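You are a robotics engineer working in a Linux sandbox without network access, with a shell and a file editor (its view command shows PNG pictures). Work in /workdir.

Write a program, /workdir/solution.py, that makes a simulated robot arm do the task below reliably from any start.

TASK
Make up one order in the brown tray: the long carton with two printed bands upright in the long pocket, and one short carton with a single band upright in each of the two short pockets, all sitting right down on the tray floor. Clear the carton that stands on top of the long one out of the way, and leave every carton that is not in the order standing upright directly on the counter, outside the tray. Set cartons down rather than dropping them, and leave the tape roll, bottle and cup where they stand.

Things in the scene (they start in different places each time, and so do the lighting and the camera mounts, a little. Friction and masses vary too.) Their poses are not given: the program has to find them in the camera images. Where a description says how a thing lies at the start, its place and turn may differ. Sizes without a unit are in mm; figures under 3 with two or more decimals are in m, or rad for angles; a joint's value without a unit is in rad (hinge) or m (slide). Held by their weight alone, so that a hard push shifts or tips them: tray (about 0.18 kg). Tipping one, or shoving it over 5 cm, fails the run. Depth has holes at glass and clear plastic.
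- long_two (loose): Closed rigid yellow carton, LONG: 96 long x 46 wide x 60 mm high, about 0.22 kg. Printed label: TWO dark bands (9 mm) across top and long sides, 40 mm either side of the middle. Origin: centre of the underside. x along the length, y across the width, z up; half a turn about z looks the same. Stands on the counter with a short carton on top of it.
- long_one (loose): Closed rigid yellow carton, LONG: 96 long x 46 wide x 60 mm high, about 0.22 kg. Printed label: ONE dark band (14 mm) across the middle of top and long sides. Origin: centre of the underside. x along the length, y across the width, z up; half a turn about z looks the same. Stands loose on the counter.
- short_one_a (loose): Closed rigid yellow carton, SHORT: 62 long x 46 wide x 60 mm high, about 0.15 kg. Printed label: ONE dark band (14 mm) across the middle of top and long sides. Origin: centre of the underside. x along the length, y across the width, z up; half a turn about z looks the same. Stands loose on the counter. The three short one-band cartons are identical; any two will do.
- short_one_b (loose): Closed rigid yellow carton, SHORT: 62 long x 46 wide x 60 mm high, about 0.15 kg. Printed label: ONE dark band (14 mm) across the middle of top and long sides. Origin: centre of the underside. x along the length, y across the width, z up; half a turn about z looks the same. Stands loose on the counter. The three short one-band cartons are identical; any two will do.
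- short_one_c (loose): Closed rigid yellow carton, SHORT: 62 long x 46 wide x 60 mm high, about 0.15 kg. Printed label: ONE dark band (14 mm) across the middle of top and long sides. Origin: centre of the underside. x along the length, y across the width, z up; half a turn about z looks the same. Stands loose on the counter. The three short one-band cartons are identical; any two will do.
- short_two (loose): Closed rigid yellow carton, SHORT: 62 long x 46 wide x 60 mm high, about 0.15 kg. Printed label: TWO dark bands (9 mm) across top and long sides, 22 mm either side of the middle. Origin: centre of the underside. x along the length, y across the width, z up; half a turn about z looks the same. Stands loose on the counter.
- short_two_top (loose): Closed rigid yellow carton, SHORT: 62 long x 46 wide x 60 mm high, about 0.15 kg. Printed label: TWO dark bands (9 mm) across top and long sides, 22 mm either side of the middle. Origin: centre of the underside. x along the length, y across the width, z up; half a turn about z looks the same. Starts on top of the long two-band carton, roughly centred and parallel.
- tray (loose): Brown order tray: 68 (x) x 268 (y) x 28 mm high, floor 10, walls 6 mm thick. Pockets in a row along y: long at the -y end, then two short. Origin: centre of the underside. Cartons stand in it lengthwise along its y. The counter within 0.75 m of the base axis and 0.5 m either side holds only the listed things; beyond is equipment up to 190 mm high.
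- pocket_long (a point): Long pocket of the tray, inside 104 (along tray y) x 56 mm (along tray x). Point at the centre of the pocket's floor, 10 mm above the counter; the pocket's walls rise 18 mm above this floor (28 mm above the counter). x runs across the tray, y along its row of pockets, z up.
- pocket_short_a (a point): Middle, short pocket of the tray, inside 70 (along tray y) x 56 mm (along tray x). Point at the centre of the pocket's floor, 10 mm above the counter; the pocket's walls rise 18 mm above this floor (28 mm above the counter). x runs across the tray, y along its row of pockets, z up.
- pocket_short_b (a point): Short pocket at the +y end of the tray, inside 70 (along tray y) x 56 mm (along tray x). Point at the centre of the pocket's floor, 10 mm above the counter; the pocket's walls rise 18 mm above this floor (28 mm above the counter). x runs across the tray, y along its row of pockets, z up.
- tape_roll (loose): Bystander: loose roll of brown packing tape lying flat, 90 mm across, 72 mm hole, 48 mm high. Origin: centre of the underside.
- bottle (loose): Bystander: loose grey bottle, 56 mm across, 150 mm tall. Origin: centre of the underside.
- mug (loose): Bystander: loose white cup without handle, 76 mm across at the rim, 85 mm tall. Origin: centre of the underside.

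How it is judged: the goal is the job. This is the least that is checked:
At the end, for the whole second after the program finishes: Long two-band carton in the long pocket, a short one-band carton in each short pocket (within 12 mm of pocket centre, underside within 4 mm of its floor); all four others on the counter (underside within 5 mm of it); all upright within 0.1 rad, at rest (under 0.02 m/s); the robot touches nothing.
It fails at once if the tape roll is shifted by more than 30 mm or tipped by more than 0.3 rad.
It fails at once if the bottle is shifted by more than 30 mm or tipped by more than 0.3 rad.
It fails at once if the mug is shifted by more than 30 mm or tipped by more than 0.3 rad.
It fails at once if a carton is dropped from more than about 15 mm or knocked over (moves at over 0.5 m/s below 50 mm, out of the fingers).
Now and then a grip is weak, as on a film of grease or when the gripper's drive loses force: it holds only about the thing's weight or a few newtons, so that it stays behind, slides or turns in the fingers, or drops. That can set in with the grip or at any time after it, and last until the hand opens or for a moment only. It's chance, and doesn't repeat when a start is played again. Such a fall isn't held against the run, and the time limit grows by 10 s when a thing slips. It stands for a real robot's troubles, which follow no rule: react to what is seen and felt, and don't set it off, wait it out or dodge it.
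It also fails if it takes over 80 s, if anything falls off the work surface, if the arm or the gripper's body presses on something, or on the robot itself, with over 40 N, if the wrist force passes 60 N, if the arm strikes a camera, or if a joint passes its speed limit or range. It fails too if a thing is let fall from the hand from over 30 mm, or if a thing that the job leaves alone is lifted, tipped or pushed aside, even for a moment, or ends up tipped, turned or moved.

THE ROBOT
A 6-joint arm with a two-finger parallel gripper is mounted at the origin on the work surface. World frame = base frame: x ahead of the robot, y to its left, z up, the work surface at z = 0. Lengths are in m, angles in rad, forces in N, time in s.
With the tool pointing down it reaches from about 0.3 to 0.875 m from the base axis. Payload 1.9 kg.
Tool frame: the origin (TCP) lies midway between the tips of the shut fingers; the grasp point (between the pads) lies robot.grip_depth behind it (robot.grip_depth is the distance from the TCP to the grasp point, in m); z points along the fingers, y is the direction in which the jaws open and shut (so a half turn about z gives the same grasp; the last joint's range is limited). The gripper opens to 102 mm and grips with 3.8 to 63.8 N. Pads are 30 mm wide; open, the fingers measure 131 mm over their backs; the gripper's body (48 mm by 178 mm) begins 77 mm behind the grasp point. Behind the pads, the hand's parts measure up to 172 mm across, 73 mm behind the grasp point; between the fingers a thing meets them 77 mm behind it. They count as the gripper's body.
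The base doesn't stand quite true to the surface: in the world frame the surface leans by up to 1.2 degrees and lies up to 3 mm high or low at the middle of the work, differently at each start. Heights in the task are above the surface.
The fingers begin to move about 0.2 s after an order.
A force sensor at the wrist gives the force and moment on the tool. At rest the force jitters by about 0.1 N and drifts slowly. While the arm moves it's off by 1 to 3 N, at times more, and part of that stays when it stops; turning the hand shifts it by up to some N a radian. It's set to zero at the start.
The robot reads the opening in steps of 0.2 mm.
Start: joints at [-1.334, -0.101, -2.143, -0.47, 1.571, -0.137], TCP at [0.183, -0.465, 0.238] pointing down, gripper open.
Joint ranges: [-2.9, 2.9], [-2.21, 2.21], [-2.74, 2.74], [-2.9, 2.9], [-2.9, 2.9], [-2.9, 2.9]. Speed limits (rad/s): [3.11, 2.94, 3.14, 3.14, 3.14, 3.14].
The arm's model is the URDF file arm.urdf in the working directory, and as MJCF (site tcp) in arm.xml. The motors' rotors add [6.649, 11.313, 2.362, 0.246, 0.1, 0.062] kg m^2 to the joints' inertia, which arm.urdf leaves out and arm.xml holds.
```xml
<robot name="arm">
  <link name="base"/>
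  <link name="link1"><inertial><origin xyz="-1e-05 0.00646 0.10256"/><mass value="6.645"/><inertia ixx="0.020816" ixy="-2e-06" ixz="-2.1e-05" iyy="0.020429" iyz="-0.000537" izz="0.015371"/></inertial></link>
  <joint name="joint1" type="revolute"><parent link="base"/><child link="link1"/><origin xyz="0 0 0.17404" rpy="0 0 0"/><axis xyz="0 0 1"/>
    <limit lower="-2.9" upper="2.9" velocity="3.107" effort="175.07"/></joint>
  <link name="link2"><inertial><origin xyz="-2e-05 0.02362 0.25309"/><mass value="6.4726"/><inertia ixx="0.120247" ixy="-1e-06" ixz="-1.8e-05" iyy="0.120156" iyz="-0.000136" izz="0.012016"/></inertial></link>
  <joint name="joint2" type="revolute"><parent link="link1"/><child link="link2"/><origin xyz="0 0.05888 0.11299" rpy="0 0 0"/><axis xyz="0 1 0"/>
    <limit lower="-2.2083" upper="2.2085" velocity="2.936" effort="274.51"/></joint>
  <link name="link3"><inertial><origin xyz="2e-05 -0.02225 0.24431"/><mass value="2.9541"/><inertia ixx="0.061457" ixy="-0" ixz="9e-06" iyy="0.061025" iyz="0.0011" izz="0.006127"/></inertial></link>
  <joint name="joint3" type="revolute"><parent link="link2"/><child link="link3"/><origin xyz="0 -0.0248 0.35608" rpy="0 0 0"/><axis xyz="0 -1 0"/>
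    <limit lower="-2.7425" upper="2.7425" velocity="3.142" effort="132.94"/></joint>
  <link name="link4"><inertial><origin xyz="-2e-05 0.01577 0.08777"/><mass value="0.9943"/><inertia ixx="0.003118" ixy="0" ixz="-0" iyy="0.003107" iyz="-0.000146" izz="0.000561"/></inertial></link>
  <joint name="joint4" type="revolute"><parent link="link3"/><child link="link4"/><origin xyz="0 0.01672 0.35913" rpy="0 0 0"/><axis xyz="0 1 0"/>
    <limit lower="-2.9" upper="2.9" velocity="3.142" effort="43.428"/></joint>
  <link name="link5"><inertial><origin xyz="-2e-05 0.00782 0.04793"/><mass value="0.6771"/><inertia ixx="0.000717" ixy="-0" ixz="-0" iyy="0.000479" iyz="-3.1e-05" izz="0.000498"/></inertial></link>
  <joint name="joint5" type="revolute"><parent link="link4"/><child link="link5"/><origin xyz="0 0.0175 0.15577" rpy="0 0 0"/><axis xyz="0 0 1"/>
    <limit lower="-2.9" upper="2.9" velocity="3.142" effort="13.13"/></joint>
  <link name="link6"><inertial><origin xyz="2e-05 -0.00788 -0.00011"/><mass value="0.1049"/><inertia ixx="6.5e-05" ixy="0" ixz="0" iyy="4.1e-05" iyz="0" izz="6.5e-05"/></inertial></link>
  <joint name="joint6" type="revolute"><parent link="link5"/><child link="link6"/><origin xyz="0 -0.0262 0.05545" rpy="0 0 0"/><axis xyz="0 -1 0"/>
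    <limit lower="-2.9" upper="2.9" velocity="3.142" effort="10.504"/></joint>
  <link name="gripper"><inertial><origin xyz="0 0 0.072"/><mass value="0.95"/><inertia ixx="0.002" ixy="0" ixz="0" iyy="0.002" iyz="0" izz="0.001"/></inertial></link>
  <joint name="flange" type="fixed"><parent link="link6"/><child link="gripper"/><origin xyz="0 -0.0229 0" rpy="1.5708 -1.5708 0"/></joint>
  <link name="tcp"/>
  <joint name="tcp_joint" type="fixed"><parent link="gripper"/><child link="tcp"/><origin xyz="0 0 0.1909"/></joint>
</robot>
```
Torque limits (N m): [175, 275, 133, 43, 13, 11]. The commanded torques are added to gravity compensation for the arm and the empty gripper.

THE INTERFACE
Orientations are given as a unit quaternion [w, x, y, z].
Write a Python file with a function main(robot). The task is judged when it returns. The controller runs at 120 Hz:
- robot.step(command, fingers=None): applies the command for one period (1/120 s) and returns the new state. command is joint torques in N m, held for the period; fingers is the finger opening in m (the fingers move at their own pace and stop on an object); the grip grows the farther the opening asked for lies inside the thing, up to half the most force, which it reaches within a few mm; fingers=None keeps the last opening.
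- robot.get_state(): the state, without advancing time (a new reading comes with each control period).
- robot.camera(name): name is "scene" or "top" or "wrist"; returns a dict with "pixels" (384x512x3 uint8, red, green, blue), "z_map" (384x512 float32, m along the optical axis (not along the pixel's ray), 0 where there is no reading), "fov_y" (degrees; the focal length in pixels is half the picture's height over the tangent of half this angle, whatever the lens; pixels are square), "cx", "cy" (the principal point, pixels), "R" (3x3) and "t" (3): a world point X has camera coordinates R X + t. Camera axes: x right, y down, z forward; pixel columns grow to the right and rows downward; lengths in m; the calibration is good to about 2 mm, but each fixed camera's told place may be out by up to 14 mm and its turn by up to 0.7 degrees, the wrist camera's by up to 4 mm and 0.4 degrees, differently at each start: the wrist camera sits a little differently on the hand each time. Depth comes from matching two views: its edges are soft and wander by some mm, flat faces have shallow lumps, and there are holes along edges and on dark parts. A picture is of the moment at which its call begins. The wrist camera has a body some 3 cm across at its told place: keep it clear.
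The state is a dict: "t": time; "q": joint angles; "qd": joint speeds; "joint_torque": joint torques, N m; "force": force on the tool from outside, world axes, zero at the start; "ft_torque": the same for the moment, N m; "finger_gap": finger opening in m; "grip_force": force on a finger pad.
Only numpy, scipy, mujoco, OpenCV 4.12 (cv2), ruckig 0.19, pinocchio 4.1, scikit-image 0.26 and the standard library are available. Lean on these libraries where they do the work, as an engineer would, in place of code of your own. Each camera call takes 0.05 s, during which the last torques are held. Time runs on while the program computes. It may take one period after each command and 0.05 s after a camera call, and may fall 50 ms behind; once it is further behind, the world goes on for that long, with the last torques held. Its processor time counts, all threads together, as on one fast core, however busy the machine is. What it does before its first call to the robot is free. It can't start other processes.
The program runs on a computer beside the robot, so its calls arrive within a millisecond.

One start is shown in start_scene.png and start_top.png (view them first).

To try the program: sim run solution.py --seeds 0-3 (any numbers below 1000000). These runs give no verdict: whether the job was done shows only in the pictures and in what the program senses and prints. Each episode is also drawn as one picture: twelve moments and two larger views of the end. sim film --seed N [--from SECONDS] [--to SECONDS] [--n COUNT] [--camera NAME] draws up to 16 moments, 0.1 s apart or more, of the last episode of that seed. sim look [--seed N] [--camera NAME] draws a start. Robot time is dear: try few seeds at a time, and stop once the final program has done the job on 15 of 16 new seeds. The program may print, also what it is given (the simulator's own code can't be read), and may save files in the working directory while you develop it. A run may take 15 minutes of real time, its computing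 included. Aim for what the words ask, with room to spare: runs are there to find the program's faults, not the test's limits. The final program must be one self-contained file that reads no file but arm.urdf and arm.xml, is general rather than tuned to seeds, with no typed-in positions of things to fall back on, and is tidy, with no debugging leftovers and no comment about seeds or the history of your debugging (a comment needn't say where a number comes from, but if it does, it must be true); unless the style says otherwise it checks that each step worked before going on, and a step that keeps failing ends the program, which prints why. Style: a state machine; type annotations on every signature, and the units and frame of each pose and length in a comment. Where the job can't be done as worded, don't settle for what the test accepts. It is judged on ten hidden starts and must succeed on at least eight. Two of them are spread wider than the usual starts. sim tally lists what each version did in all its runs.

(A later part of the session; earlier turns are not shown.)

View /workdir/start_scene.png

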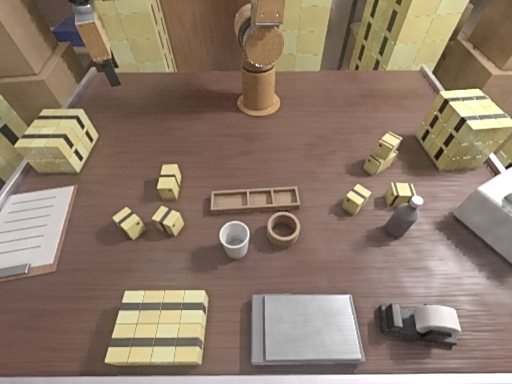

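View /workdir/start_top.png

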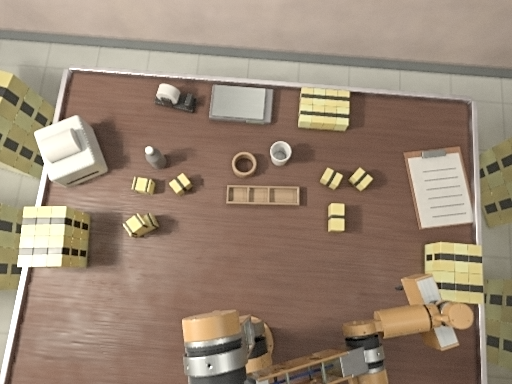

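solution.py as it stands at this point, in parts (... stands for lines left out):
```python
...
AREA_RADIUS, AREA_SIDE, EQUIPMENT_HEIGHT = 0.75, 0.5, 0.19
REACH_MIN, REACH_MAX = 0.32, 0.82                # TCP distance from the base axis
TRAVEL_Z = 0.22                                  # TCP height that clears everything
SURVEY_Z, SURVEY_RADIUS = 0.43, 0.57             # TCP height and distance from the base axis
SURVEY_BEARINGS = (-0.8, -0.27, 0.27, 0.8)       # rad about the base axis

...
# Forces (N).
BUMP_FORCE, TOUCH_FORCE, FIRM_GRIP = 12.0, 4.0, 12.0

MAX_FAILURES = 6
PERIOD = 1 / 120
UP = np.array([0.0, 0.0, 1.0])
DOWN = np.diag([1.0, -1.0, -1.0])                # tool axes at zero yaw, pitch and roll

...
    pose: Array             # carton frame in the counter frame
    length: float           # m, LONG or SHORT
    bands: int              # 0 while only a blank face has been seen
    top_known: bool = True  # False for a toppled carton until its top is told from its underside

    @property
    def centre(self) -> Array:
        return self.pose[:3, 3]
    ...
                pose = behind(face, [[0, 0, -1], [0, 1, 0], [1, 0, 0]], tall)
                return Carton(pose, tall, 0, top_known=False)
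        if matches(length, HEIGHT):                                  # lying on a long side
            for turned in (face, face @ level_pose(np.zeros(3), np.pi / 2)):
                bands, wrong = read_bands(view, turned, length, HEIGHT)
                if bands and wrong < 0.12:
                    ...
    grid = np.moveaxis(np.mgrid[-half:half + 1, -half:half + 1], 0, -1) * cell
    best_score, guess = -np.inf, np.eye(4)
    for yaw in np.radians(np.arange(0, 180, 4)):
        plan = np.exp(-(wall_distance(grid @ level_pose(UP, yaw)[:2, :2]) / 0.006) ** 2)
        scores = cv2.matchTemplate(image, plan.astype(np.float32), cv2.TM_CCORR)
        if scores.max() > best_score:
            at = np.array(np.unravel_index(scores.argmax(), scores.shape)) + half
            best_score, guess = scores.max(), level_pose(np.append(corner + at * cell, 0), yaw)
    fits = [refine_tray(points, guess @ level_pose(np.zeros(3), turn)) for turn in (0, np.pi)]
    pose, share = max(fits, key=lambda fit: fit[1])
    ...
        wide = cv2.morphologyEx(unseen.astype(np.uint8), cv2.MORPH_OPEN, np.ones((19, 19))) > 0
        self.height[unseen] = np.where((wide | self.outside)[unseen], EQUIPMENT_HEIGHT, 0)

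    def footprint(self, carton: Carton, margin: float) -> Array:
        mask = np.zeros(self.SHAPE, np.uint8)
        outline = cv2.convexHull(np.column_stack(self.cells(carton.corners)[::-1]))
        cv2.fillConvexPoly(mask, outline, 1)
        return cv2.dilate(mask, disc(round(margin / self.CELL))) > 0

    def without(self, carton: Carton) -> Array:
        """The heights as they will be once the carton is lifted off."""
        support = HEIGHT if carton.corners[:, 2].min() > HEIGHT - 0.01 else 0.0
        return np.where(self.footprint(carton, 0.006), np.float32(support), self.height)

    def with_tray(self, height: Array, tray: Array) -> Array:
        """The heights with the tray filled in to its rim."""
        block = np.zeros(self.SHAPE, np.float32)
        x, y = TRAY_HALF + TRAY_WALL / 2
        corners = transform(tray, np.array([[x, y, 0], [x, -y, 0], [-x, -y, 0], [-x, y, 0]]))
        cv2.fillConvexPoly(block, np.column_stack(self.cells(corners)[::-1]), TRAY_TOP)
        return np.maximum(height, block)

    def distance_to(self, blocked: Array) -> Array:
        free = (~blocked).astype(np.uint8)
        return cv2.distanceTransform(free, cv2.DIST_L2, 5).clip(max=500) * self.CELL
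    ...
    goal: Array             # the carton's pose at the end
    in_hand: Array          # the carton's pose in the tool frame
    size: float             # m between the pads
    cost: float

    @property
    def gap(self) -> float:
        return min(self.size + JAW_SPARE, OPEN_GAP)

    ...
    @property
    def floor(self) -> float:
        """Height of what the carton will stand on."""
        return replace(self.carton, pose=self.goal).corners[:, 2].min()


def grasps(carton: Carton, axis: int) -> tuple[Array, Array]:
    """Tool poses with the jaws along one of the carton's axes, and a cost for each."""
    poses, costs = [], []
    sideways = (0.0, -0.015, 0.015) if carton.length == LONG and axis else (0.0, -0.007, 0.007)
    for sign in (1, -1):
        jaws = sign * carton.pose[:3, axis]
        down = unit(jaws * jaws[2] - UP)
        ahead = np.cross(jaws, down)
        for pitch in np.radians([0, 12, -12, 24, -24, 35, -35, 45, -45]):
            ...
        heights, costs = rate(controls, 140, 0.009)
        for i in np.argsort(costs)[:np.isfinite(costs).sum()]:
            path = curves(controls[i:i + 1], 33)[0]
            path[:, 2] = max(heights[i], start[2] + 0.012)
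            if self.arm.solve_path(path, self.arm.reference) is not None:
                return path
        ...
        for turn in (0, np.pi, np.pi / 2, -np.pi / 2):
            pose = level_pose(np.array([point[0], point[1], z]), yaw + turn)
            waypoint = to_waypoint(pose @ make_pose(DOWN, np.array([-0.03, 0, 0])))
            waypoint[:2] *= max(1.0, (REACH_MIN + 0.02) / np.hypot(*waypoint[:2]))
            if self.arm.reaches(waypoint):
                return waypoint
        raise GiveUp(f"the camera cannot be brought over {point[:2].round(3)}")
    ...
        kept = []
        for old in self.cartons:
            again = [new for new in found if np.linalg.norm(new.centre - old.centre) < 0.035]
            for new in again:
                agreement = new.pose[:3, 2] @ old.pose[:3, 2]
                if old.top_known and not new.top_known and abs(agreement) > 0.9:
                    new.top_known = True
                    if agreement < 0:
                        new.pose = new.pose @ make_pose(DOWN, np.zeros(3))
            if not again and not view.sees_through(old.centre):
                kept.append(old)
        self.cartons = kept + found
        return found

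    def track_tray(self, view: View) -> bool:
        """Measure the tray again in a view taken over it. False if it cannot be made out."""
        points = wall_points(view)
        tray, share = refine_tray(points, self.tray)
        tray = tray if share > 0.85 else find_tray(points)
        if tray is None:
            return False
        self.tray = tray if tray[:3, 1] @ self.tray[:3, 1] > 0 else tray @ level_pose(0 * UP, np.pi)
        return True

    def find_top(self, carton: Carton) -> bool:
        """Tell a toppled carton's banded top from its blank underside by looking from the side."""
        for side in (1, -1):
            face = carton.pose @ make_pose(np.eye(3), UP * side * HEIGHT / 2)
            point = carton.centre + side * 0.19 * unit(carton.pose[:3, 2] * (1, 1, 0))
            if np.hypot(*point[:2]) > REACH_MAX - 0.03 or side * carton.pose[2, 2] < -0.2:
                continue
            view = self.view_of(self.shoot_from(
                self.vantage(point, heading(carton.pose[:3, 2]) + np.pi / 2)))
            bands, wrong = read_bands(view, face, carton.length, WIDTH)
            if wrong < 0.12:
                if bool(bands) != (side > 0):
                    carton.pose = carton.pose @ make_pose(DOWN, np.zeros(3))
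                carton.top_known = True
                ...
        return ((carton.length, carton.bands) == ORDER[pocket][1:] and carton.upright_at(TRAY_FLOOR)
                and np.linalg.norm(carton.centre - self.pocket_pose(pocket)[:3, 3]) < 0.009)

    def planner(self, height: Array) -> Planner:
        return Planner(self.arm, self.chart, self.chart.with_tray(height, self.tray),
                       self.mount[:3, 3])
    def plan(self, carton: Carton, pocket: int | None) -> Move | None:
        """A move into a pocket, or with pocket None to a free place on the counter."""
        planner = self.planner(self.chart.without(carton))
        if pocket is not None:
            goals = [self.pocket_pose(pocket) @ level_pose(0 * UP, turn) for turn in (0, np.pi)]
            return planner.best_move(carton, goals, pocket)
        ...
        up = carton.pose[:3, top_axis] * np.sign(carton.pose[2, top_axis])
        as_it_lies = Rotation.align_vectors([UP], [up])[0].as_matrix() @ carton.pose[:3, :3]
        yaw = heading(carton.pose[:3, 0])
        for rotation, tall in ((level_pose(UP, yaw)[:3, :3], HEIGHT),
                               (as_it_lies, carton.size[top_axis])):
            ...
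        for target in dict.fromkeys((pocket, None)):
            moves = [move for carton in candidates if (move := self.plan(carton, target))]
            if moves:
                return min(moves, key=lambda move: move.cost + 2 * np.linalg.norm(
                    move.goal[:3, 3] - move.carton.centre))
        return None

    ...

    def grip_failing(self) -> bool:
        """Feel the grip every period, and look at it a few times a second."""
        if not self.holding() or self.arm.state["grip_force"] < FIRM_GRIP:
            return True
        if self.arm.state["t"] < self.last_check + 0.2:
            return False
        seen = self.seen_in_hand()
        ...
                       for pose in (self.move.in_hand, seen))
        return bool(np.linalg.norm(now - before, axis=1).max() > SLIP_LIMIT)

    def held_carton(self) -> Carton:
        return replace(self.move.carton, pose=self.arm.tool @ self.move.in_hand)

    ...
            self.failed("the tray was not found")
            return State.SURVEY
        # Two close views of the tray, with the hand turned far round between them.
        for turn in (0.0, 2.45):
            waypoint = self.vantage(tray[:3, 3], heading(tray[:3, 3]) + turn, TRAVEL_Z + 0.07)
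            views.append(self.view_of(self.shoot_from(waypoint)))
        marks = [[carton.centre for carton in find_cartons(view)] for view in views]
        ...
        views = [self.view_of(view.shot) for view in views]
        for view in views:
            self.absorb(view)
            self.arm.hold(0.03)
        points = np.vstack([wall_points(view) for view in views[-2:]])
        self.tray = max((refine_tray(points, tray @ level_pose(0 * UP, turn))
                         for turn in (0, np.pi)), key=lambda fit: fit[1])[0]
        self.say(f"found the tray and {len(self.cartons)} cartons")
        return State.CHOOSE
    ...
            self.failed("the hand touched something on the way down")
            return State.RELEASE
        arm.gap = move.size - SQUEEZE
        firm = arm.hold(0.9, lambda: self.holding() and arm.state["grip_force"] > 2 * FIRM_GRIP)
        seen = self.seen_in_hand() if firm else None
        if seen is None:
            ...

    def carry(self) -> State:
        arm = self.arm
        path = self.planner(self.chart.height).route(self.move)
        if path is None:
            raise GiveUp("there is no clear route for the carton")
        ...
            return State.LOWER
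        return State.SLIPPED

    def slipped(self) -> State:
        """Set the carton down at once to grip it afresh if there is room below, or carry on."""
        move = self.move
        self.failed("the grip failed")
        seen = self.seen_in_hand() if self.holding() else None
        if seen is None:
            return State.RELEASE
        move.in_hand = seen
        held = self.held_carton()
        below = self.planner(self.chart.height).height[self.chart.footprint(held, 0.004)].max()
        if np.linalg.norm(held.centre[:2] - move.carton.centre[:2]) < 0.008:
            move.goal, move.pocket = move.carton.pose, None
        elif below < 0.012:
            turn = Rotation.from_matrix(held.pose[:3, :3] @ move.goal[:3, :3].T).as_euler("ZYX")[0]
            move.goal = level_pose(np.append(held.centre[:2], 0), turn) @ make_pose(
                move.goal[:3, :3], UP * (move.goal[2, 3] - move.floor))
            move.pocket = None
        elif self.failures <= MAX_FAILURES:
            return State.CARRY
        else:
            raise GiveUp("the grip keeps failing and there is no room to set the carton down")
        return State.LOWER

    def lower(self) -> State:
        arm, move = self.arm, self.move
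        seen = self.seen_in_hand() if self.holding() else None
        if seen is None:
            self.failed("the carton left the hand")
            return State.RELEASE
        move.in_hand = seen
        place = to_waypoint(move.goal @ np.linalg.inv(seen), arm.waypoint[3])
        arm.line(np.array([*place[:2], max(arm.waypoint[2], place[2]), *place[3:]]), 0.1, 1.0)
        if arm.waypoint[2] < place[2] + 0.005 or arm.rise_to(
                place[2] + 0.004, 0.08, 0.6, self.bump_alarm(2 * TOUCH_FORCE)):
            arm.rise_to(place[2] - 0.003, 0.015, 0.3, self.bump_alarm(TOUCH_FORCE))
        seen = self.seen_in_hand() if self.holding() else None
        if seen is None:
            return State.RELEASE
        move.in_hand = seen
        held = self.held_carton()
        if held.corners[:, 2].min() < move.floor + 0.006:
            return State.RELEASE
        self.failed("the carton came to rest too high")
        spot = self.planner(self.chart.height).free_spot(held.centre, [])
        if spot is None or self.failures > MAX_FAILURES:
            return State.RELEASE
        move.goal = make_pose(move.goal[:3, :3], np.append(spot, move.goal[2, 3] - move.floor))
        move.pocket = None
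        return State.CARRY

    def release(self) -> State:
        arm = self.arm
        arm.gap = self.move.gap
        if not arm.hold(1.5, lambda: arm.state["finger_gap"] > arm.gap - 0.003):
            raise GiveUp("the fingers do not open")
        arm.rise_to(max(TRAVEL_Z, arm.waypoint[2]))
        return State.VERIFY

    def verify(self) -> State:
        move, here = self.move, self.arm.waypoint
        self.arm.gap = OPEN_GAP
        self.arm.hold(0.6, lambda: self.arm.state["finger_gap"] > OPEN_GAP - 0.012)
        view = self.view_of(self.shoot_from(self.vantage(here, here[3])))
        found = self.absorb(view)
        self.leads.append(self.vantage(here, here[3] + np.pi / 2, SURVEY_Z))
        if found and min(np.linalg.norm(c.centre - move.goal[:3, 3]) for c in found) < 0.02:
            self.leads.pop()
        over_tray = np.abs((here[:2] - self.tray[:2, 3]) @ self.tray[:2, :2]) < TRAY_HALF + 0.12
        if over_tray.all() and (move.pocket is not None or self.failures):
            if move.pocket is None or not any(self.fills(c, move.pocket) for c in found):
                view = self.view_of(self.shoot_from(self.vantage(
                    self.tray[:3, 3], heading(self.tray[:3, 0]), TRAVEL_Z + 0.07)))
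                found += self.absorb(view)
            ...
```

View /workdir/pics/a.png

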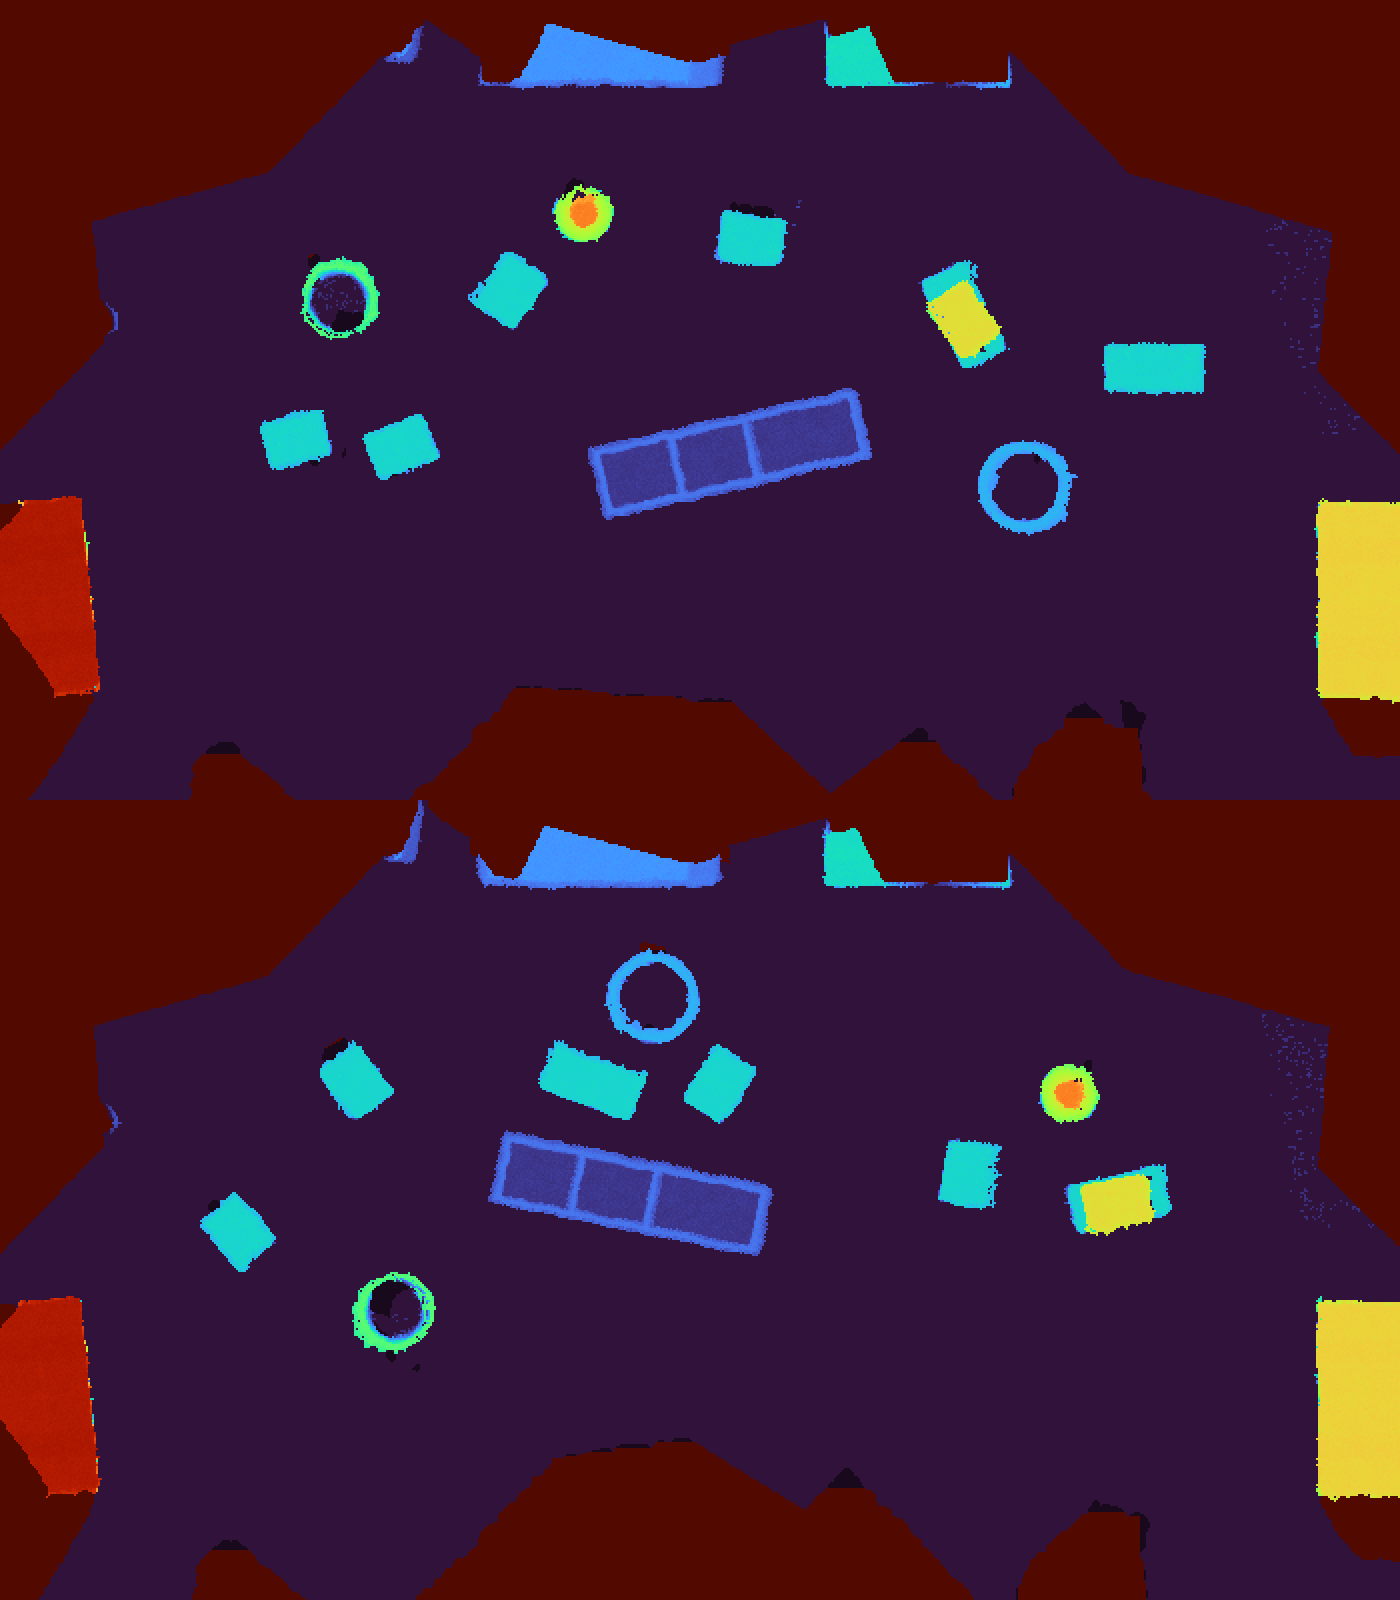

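```bash
cd /workdir; python - <<'E'
s=open('solution.py').read()
def rep(a,b):
    global s
    assert s.count(a)==1,(s.count(a),a); s=s.replace(a,b)
def between(a,b,new):
    global s
    i=s.index(a); j=s.index(b,i); s=s[:i]+new+s[j:]
rep("MAX_FAILURES = 6","MAX_FAILURES = 8")
rep('''its top is told from its underside
''','''its top is told from its underside
    disturbed: bool = True  # False while it stands where the survey found it
''')
between('    def with_tray(','    def distance_to','''    def with_solids(self, height: Array, solids: list[Array]) -> Array:
        """The heights with convex solids, each given by its corners, filled in to their tops."""
        filled = np.zeros(self.SHAPE, np.float32)
        for corners in sorted(solids, key=lambda solid: solid[:, 2].max()):
            cv2.fillConvexPoly(filled, self.outline(corners), float(corners[:, 2].max()))
        return np.maximum(height, filled)

''')
between('    def footprint(','        return cv2.dilate(mask','''    def outline(self, corners: Array) -> Array:
        return cv2.convexHull(np.column_stack(self.cells(corners)[::-1]))

    def footprint(self, carton: Carton, margin: float) -> Array:
        mask = cv2.fillConvexPoly(np.zeros(self.SHAPE, np.uint8), self.outline(carton.corners), 1)
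''')
between('    def planner(','        if pocket is not None:','''    def planner(self, lifted: Carton | None = None) -> Planner:
        """A planner for the counter as last seen, less a carton that is about to be lifted."""
        height = self.chart.height if lifted is None else self.chart.without(lifted)
        x, y = TRAY_HALF + TRAY_WALL / 2
        solids = [transform(self.tray, rectangle((-x, x), (-y, y), TRAY_TOP, 1.0))]
        solids += [carton.corners for carton in self.cartons if carton is not lifted]
        return Planner(self.arm, self.chart, self.chart.with_solids(height, solids),
                       self.mount[:3, 3])

    def plan(self, carton: Carton, pocket: int | None) -> Move | None:
        """A move into a pocket, or with pocket None to a free place on the counter."""
        planner = self.planner(carton)
''')
s=s.replace("self.planner(self.chart.height)","self.planner()")
rep('''                return min(moves, key=lambda move: move.cost + 2 * np.linalg.norm(
                    move.goal[:3, 3] - move.carton.centre))''','''                return min(moves, key=lambda move: move.cost - 5 * move.carton.disturbed
                           + 2 * np.linalg.norm(move.goal[:3, 3] - move.carton.centre))''')
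rep('''            for new in again:
''','''            for new in again:
                new.disturbed = old.disturbed
''')
rep('''            self.arm.hold(0.03)
''','''            self.arm.hold(0.03)
        for carton in self.cartons:
            carton.disturbed = False
''')
rep("for turn in (0.0, 2.45)","for turn in (0.0, -2.55)")
rep("max(heights[i], start[2] + 0.012)","max(heights[i], start[2])")
rep('''            waypoint[:2] *= max(1.0, (REACH_MIN + 0.02) / np.hypot(*waypoint[:2]))
''','''            radius = np.hypot(*waypoint[:2])
            waypoint[:2] *= np.clip(radius, REACH_MIN + 0.02, REACH_MAX - 0.04) / radius
''')
rep('''    cost: float

''','''    cost: float
    weak: bool = False      # the grip is known to be failing

''')
between('    def track_tray(','    def find_top','''    def track_tray(self, view: View) -> bool:
        """Follow the tray if a view over it shows it has moved. False if it cannot be made out."""
        points = wall_points(view)
        tray, share = refine_tray(points, self.tray)
        tray = tray if share > 0.85 else find_tray(points)
        if tray is None:
            return False
        if tray[:3, 1] @ self.tray[:3, 1] < 0:      # cartons can hide the dividers that tell its ends
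            tray = tray @ level_pose(ORIGIN, np.pi)
        pockets = np.array([[0, y, 0] for y, _, _ in ORDER])
        shift = np.linalg.norm(transform(tray, pockets) - transform(self.tray, pockets), axis=1).max()
        if shift > 0.003:
            self.say(f"the tray has moved {shift * 1000:.0f} mm")
            self.tray = tray
        return True

''')
s=s.replace("0 * UP","ORIGIN").replace("level_pose(np.zeros(3),","level_pose(ORIGIN,").replace("make_pose(DOWN, np.zeros(3))","make_pose(DOWN, ORIGIN)").replace("level_pose(UP, yaw)","level_pose(ORIGIN, yaw)")
rep("UP = np.array([0.0, 0.0, 1.0])","ORIGIN, UP = np.zeros(3), np.array([0.0, 0.0, 1.0])")
rep('''        if not self.holding() or self.arm.state["grip_force"] < FIRM_GRIP:
            return True
''','''        if not self.holding():
            return True
        if self.move.weak:
            return False
        if self.arm.state["grip_force"] < FIRM_GRIP:
            return True
''')
rep('''    def held_carton(''','''    def still_held(self) -> bool:
        """Whether the carton is in the hand; if so, bring its pose there up to date."""
        seen = self.seen_in_hand() if self.holding() else None
        if seen is not None:
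            self.move.in_hand = seen
        return self.holding()

    def held_carton(''')
rep("arm.hold(0.9,","arm.hold(0.6,")
between('    def slipped(','def main(','''    def slipped(self) -> State:
        """Set the carton down at once to grip it afresh if there is room below, or carry on."""
        move = self.move
        if not self.still_held():
            self.failed("the carton fell from the hand")
            return State.RELEASE
        self.failed("the carton is slipping, or met something")
        held = self.held_carton()
        if np.linalg.norm(held.centre[:2] - move.carton.centre[:2]) < 0.008:
            move.goal, move.pocket = move.carton.pose, None
        elif self.planner().height[self.chart.footprint(held, 0.004)].max() < 0.012:
            move.divert(held.centre[:2], held.pose)
        elif self.failures <= MAX_FAILURES:
            move.weak = True
            return State.CARRY
        else:
            raise GiveUp("the carry keeps failing and there is no room to set the carton down")
        return State.LOWER

    def lower(self) -> State:
        arm, move = self.arm, self.move
        if not self.still_held():
            self.failed("the carton fell from the hand")
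            return State.RELEASE
        place = to_waypoint(move.goal @ np.linalg.inv(move.in_hand), arm.waypoint[3])
        arm.line(np.array([*place[:2], max(arm.waypoint[2], place[2]), *place[3:]]), 0.1, 1.0)
        if arm.waypoint[2] < place[2] + 0.005 or arm.rise_to(
                place[2] + 0.004, 0.08, 0.6, self.bump_alarm(2 * TOUCH_FORCE)):
            arm.rise_to(place[2] - 0.003, 0.015, 0.3, self.bump_alarm(TOUCH_FORCE))
        if not self.still_held() or self.held_carton().corners[:, 2].min() < move.floor + 0.006:
            return State.RELEASE
        self.failed("the carton came to rest too high")
        held = self.held_carton()
        spot = self.planner().free_spot(held.centre, [])
        if spot is None or self.failures > MAX_FAILURES:
            return State.RELEASE
        move.divert(spot, held.pose)
        return State.CARRY

    def release(self) -> State:
        arm = self.arm
        arm.gap = self.move.gap
        if not arm.hold(1.5, lambda: arm.state["finger_gap"] > arm.gap - 0.003):
            raise GiveUp("the fingers do not open")
        arm.rise_to(max(TRAVEL_Z, arm.waypoint[2]))
        return State.VERIFY

    def verify(self) -> State:
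        move, here = self.move, self.arm.waypoint
        self.arm.gap = OPEN_GAP
        view = self.view_of(self.shoot_from(self.vantage(here, here[3])))
        found = self.absorb(view)
        if move.pocket is not None and any(self.fills(carton, move.pocket) for carton in found):
            self.say(f"pocket {move.pocket} is filled")
            self.track_tray(view)
            return State.CHOOSE
        if move.pocket is not None:
            self.failed(f"pocket {move.pocket} is not filled")
        if not any(np.linalg.norm(carton.centre - move.goal[:3, 3]) < 0.02 for carton in found):
            self.leads.append(self.vantage(here, here[3] + np.pi / 2, SURVEY_Z))
        if (np.abs((here[:2] - self.tray[:2, 3]) @ self.tray[:2, :2]) < TRAY_HALF + 0.08).all():
            view = self.view_of(self.shoot_from(
                self.vantage(self.tray[:3, 3], heading(self.tray[:3, 0]), TRAY_VIEW_Z)))
            self.absorb(view)
            if not self.track_tray(view):
                self.say("the tray is partly hidden; keeping its last pose")
        return State.CHOOSE


''')
rep("TRAVEL_Z + 0.07","TRAY_VIEW_Z")
rep("SURVEY_Z, SURVEY_RADIUS =","TRAY_VIEW_Z = 0.29                               # TCP height that shows the whole tray\nSURVEY_Z, SURVEY_RADIUS =")
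rep('''corners[:, 2].min()


def grasps''','''corners[:, 2].min()

    def divert(self, xy: Array, held: Array) -> None:
        """Make the goal a place on the counter, keeping the heading of the held carton's pose."""
        turn = held[:3, :3] @ self.goal[:3, :3].T
        yaw = np.arctan2(turn[1, 0] - turn[0, 1], turn[0, 0] + turn[1, 1])
        standing = make_pose(self.goal[:3, :3], UP * (self.goal[2, 3] - self.floor))
        self.goal, self.pocket = level_pose(np.append(xy, 0), yaw) @ standing, None


def grasps''')
open('solution.py','w').write(s)
E
cat > dev/fault.py <<'E'
# development wrapper: trace.py plus injected faults
exec(open('dev/trace.py').read())
_main=main
def main(robot):
    import zlib
    mode=MODES[zlib.crc32(robot.camera('scene')['t'].round(3).tobytes())%len(MODES)]
    print('MODE',mode)
    kind,n,arg=mode; cnt={'carry':0,'open':False,'plan':0}
    if kind=='drop':
        carry=S.Job.carry
        def c(j):
            cnt['carry']+=1; cnt['job']=j; return carry(j)
        S.Job.carry=c
        step=robot.step
        class P:
            get_state=staticmethod(robot.get_state); camera=staticmethod(robot.camera)
            def step(s,t,f):
                if cnt['carry']==n and 't' not in cnt:
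                    j=cnt['job']
                    if np.linalg.norm(j.arm.tool[:2,3]-j.move.goal[:2,3])<arg: cnt['t']=j.arm.state['t']; print('INJECT',cnt['t'])
                if 't' in cnt and robot.get_state()['t']<cnt['t']+.12: f=.056
                return step(t,f)
        return _main(P())
    best=S.Planner.best_move; plan=S.Job.plan; carry=S.Job.carry
    def c(j): cnt['carry']+=1; return carry(j)
    S.Job.carry=c
    def p(j,carton,pocket):
        if cnt['carry']!=n-1: return plan(j,carton,pocket)
        pl=j.planner(carton); spot=pl.free_spot(np.array([.45,np.sign(carton.centre[1])*.25]),[carton.centre])
        R=S.Rotation.from_euler(arg,90,degrees=True).as_matrix(); h=S.WIDTH if arg=='x' else carton.length
        return pl.best_move(carton,[S.level_pose(np.append(spot,h/2),t)@S.make_pose(R,S.ORIGIN) for t in np.arange(6)*1.047],None)
    S.Job.plan=p
    _main(robot)
E
mk(){ (echo "MODES=[$2]"; cat dev/fault.py) > dev/$1.py; }
mk f1 "('lay',1,'x')"; mk f2 "('lay',2,'y')"; mk f3 "('drop',3,0.10)"; mk f4 "('drop',2,0.06)"
for k in 1 2 3 4; do sim run dev/f$k.py --seeds $((k+2)) > dev/o$k.txt 2>&1 & done; wait; cat dev/o[1-4].txt | sed 's/np.float64//g'
```

```text
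seed 3: ran (18.13 s, 0.23 s of it while the program computed)
  peaks (forces smoothed over 0.04 s; joint_speed as a share of its limit): {'wrist_N': 2.7, 'joint_speed': 0.76}
  printed:
    MODE ('lay', 1, 'x')
      7.2 s  found the tray and 6 cartons
      mount [  67.4   14.8 -170.2] told [  67.9   15.4 -170.2] tray [ 467.6 -109.1] 0.041 [(62, 2, (59.9)), (62, 1, (-0.1)), (62, 2, (-0.2)), (62, 1, (0.0)), (96, 1, (-0.2)), (62, 1, (-0.1))]
      7.2 s  no clear grasp on the carton at [ 0.7 -0.2  0.1]
      8.2 s  no clear grasp on the carton at [ 0.7 -0.2  0.1]
      9.2 s  no clear grasp on the carton at [ 0.7 -0.2  0.1]
     10.1 s  no clear grasp on the carton at [ 0.7 -0.2  0.1]
     11.0 s  no clear grasp on the carton at [ 0.7 -0.2  0.1]
     11.9 s  no clear grasp on the carton at [ 0.7 -0.2  0.1]
     13.4 s  no clear grasp on the carton at [ 0.7 -0.2  0.1]
     14.3 s  no clear grasp on the carton at [ 0.7 -0.2  0.1]
     15.2 s  no clear grasp on the carton at [ 0.7 -0.2  0.1]
     16.6 s  giving up: 9 steps have failed, as listed above
    rec a04e
seed 3 drawn, picture: /workdir/pics/film_7_3.png
1 run
seed 4: ran (53.38 s, 0.61 s of it while the program computed)
  peaks (forces smoothed over 0.04 s; joint_speed as a share of its limit): {'wrist_N': 7.66, 'joint_speed': 0.76}
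  printed:
    MODE ('lay', 2, 'y')
      7.2 s  found the tray and 6 cartons
      mount [  67.4   15.5 -170.2] told [  67.9   15.4 -170.2] tray [ 525.3 -103.1] -0.208 [(96, 1, (-0.1)), (62, 2, (60.2)), (62, 1, (-0.2)), (62, 1, (0.0)), (62, 2, (0.1)), (62, 1, (0.2))]
      8.3 s  moving the short 2-band carton to the counter
             grasp cost 0.1 size 46 pitch 0 in hand [ 0.   0.  -0.2]
             route z 106 len 0.18
             lowered: gap to floor 0.7 F [0.  1.6 3.2]
     16.6 s  moving the long 2-band carton to the counter
             grasp cost 2.3 size 46 pitch 46 in hand [-2.8  0.   1.1]
             route z 82 len 0.18
     19.5 s  the carton is slipping, or met something
             lowered: gap to floor 2.2 F [-1.7  0.7  6.9]
     23.5 s  moving the long 2-band carton to pocket 0
             grasp cost 1.7 size 46 pitch -24 in hand [-2.4  0.   6.3]
             route z 81 len 0.36
             lowered: gap to floor 0.2 F [-0.6  0.7  2.3]
     32.1 s  pocket 0 is filled
             seat mm [ 0.1 -0.4  0.4] yaw deg 0.5 tray [ 525.3 -103.1]
     33.1 s  moving the short 1-band carton to pocket 1
             grasp cost 0.0 size 46 pitch -1 in hand [-0.8  0.  -0.5]
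             route z 74 len 0.18
     35.4 s  the carton fell from the hand
     36.9 s  pocket 1 is not filled
             seat mm [-92.9  -0.4   0.4] yaw deg 0.5 tray [ 525.3 -103.1]
     37.3 s  moving the short 1-band carton to pocket 1
             grasp cost 0.0 size 46 pitch -1 in hand [-0.7  0.  -0.6]
             route z 74 len 0.18
             lowered: gap to floor 1.4 F [-1.1  1.2  4.4]
     44.0 s  pocket 1 is filled
             seat mm [-0.8 -0.8  0.4] yaw deg 0.2 tray [ 525.3 -103.1]
     45.1 s  moving the short 1-band carton to pocket 2
             grasp cost 0.2 size 46 pitch -0 in hand [-0.4  0.  -0.4]
             route z 74 len 0.28
             lowered: gap to floor 1.1 F [-1.3  0.7  4.6]
     51.8 s  pocket 2 is filled
             seat mm [-0.4 -0.4  0.6] yaw deg -0.8 tray [ 525.3 -103.1]
     51.8 s  the order is made up
    rec f3a6
seed 4 drawn, picture: /workdir/pics/film_6_4.png
1 run
seed 5: ran (56.25 s, 0.38 s of it while the program computed)
  peaks (forces smoothed over 0.04 s; joint_speed as a share of its limit): {'wrist_N': 8.69, 'joint_speed': 0.76}
  printed:
    MODE ('drop', 3, 0.1)
      7.1 s  found the tray and 6 cartons
      mount [  65.4   14.4 -170.2] told [  67.9   15.4 -170.2] tray [446.5  19.8] -0.106 [(96, 1, (-0.0)), (62, 2, (-0.2)), (62, 2, (59.7)), (62, 1, (-0.0)), (62, 1, (-0.5)), (62, 1, (0.0))]
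      8.2 s  moving the short 2-band carton to the counter
             grasp cost 0.1 size 46 pitch 0 in hand [0.1 0.  0.2]
             route z 107 len 0.41
             lowered: gap to floor -0.5 F [-1.7  1.   7.4]
     18.5 s  moving the long 2-band carton to pocket 0
             grasp cost 0.1 size 46 pitch 0 in hand [-0.6  0.   0.2]
             route z 74 len 0.31
             lowered: gap to floor -0.5 F [ 0.1 -0.1 -0.1]
     25.5 s  pocket 0 is filled
             seat mm [-0.4  0.1 -0.2] yaw deg -0.1 tray [446.5  19.8]
     26.7 s  moving the short 1-band carton to pocket 1
             grasp cost 0.1 size 46 pitch -0 in hand [-0.3  0.   0.2]
             route z 74 len 0.33
    INJECT 30.7083
     31.2 s  the carton fell from the hand
     33.0 s  pocket 1 is not filled
             seat mm [43.1 74.  -9.9] yaw deg -4.0 tray [446.5  19.8]
     35.3 s  moving the short 1-band carton to pocket 1
             grasp cost 0.5 size 46 pitch -0 in hand [-0.2 -0.   7.1]
             route z 81 len 0.09
             lowered: gap to floor -0.1 F [-0.9 -1.2  4.4]
     41.9 s  pocket 1 is filled
             seat mm [ 0.4 -0.9 -0.1] yaw deg -0.9 tray [446.5  19.8]
     42.9 s  moving the short 1-band carton to pocket 2
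             grasp cost 0.2 size 46 pitch -1 in hand [-0.6  0.  -0. ]
             route z 74 len 0.18
     45.1 s  the carton is slipping, or met something
             lowered: gap to floor -0.3 F [-0.7 -1.1  0.4]
     47.7 s  moving the short 1-band carton to pocket 2
             grasp cost 0.2 size 46 pitch -1 in hand [-1.1 -0.  -0. ]
             route z 74 len 0.18
             lowered: gap to floor -0.1 F [-1.2 -1.3  4.7]
     54.7 s  pocket 2 is filled
             seat mm [ 0.6 -0.3 -0.2] yaw deg -1.3 tray [446.5  19.8]
     54.7 s  the order is made up
    rec 9ede
seed 5 drawn, picture: /workdir/pics/film_8_5.png
1 run
seed 6: ran (51.19 s, 0.52 s of it while the program computed)
  peaks (forces smoothed over 0.04 s; joint_speed as a share of its limit): {'wrist_N': 7.62, 'joint_speed': 0.76}
  printed:
    MODE ('drop', 2, 0.06)
      7.2 s  found the tray and 6 cartons
      mount [  68.2   13.9 -170.2] told [  67.9   15.4 -170.2] tray [ 484.5 -104.5] -0.062 [(62, 1, (0.1)), (62, 2, (60.0)), (96, 1, (0.0)), (62, 2, (0.3)), (62, 1, (0.1)), (62, 1, (0.1))]
      9.0 s  moving the short 2-band carton to the counter
             grasp cost 0.3 size 46 pitch 1 in hand [-0.9  0.   0. ]
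             route z 107 len 0.27
             lowered: gap to floor 0.3 F [-2.4 -0.3  6.9]
     18.2 s  moving the long 2-band carton to pocket 0
             grasp cost 0.0 size 46 pitch 0 in hand [-0.2  0.  -0. ]
             route z 75 len 0.29
    INJECT 21.625
     22.1 s  the carton is slipping, or met something
             route z 92 len 0.04
             lowered: gap to floor 0.3 F [-2.1 -1.1  4.1]
     26.0 s  pocket 0 is filled
             seat mm [-0.1 -0.8  0.3] yaw deg -2.3 tray [ 484.5 -104.5]
     26.9 s  moving the short 1-band carton to pocket 1
             grasp cost 0.2 size 46 pitch -0 in hand [-0.4  0.  -0.3]
             route z 75 len 0.27
             lowered: gap to floor 0.5 F [-1.5 -0.9  4. ]
     33.9 s  pocket 1 is filled
             seat mm [-0.2 -0.6  0.4] yaw deg -0.8 tray [ 484.5 -104.5]
     35.1 s  moving the short 1-band carton to the counter
             grasp cost 0.3 size 46 pitch -1 in hand [-0.9  0.  -0.3]
             route z 54 len 0.17
             lowered: gap to floor 0.5 F [-2.5 -0.4  6.1]
     42.5 s  moving the short 1-band carton to pocket 2
             grasp cost 0.2 size 46 pitch 0 in hand [-0.3  0.  -0.2]
             route z 75 len 0.22
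             lowered: gap to floor 0.6 F [-0.8 -0.4  6.1]
     49.6 s  pocket 2 is filled
             seat mm [-0.1 -1.2  0.3] yaw deg -1.1 tray [ 484.5 -104.5]
     49.6 s  the order is made up
    rec c1b0
seed 6 drawn, picture: /workdir/pics/film_5_6.png
1 run
```

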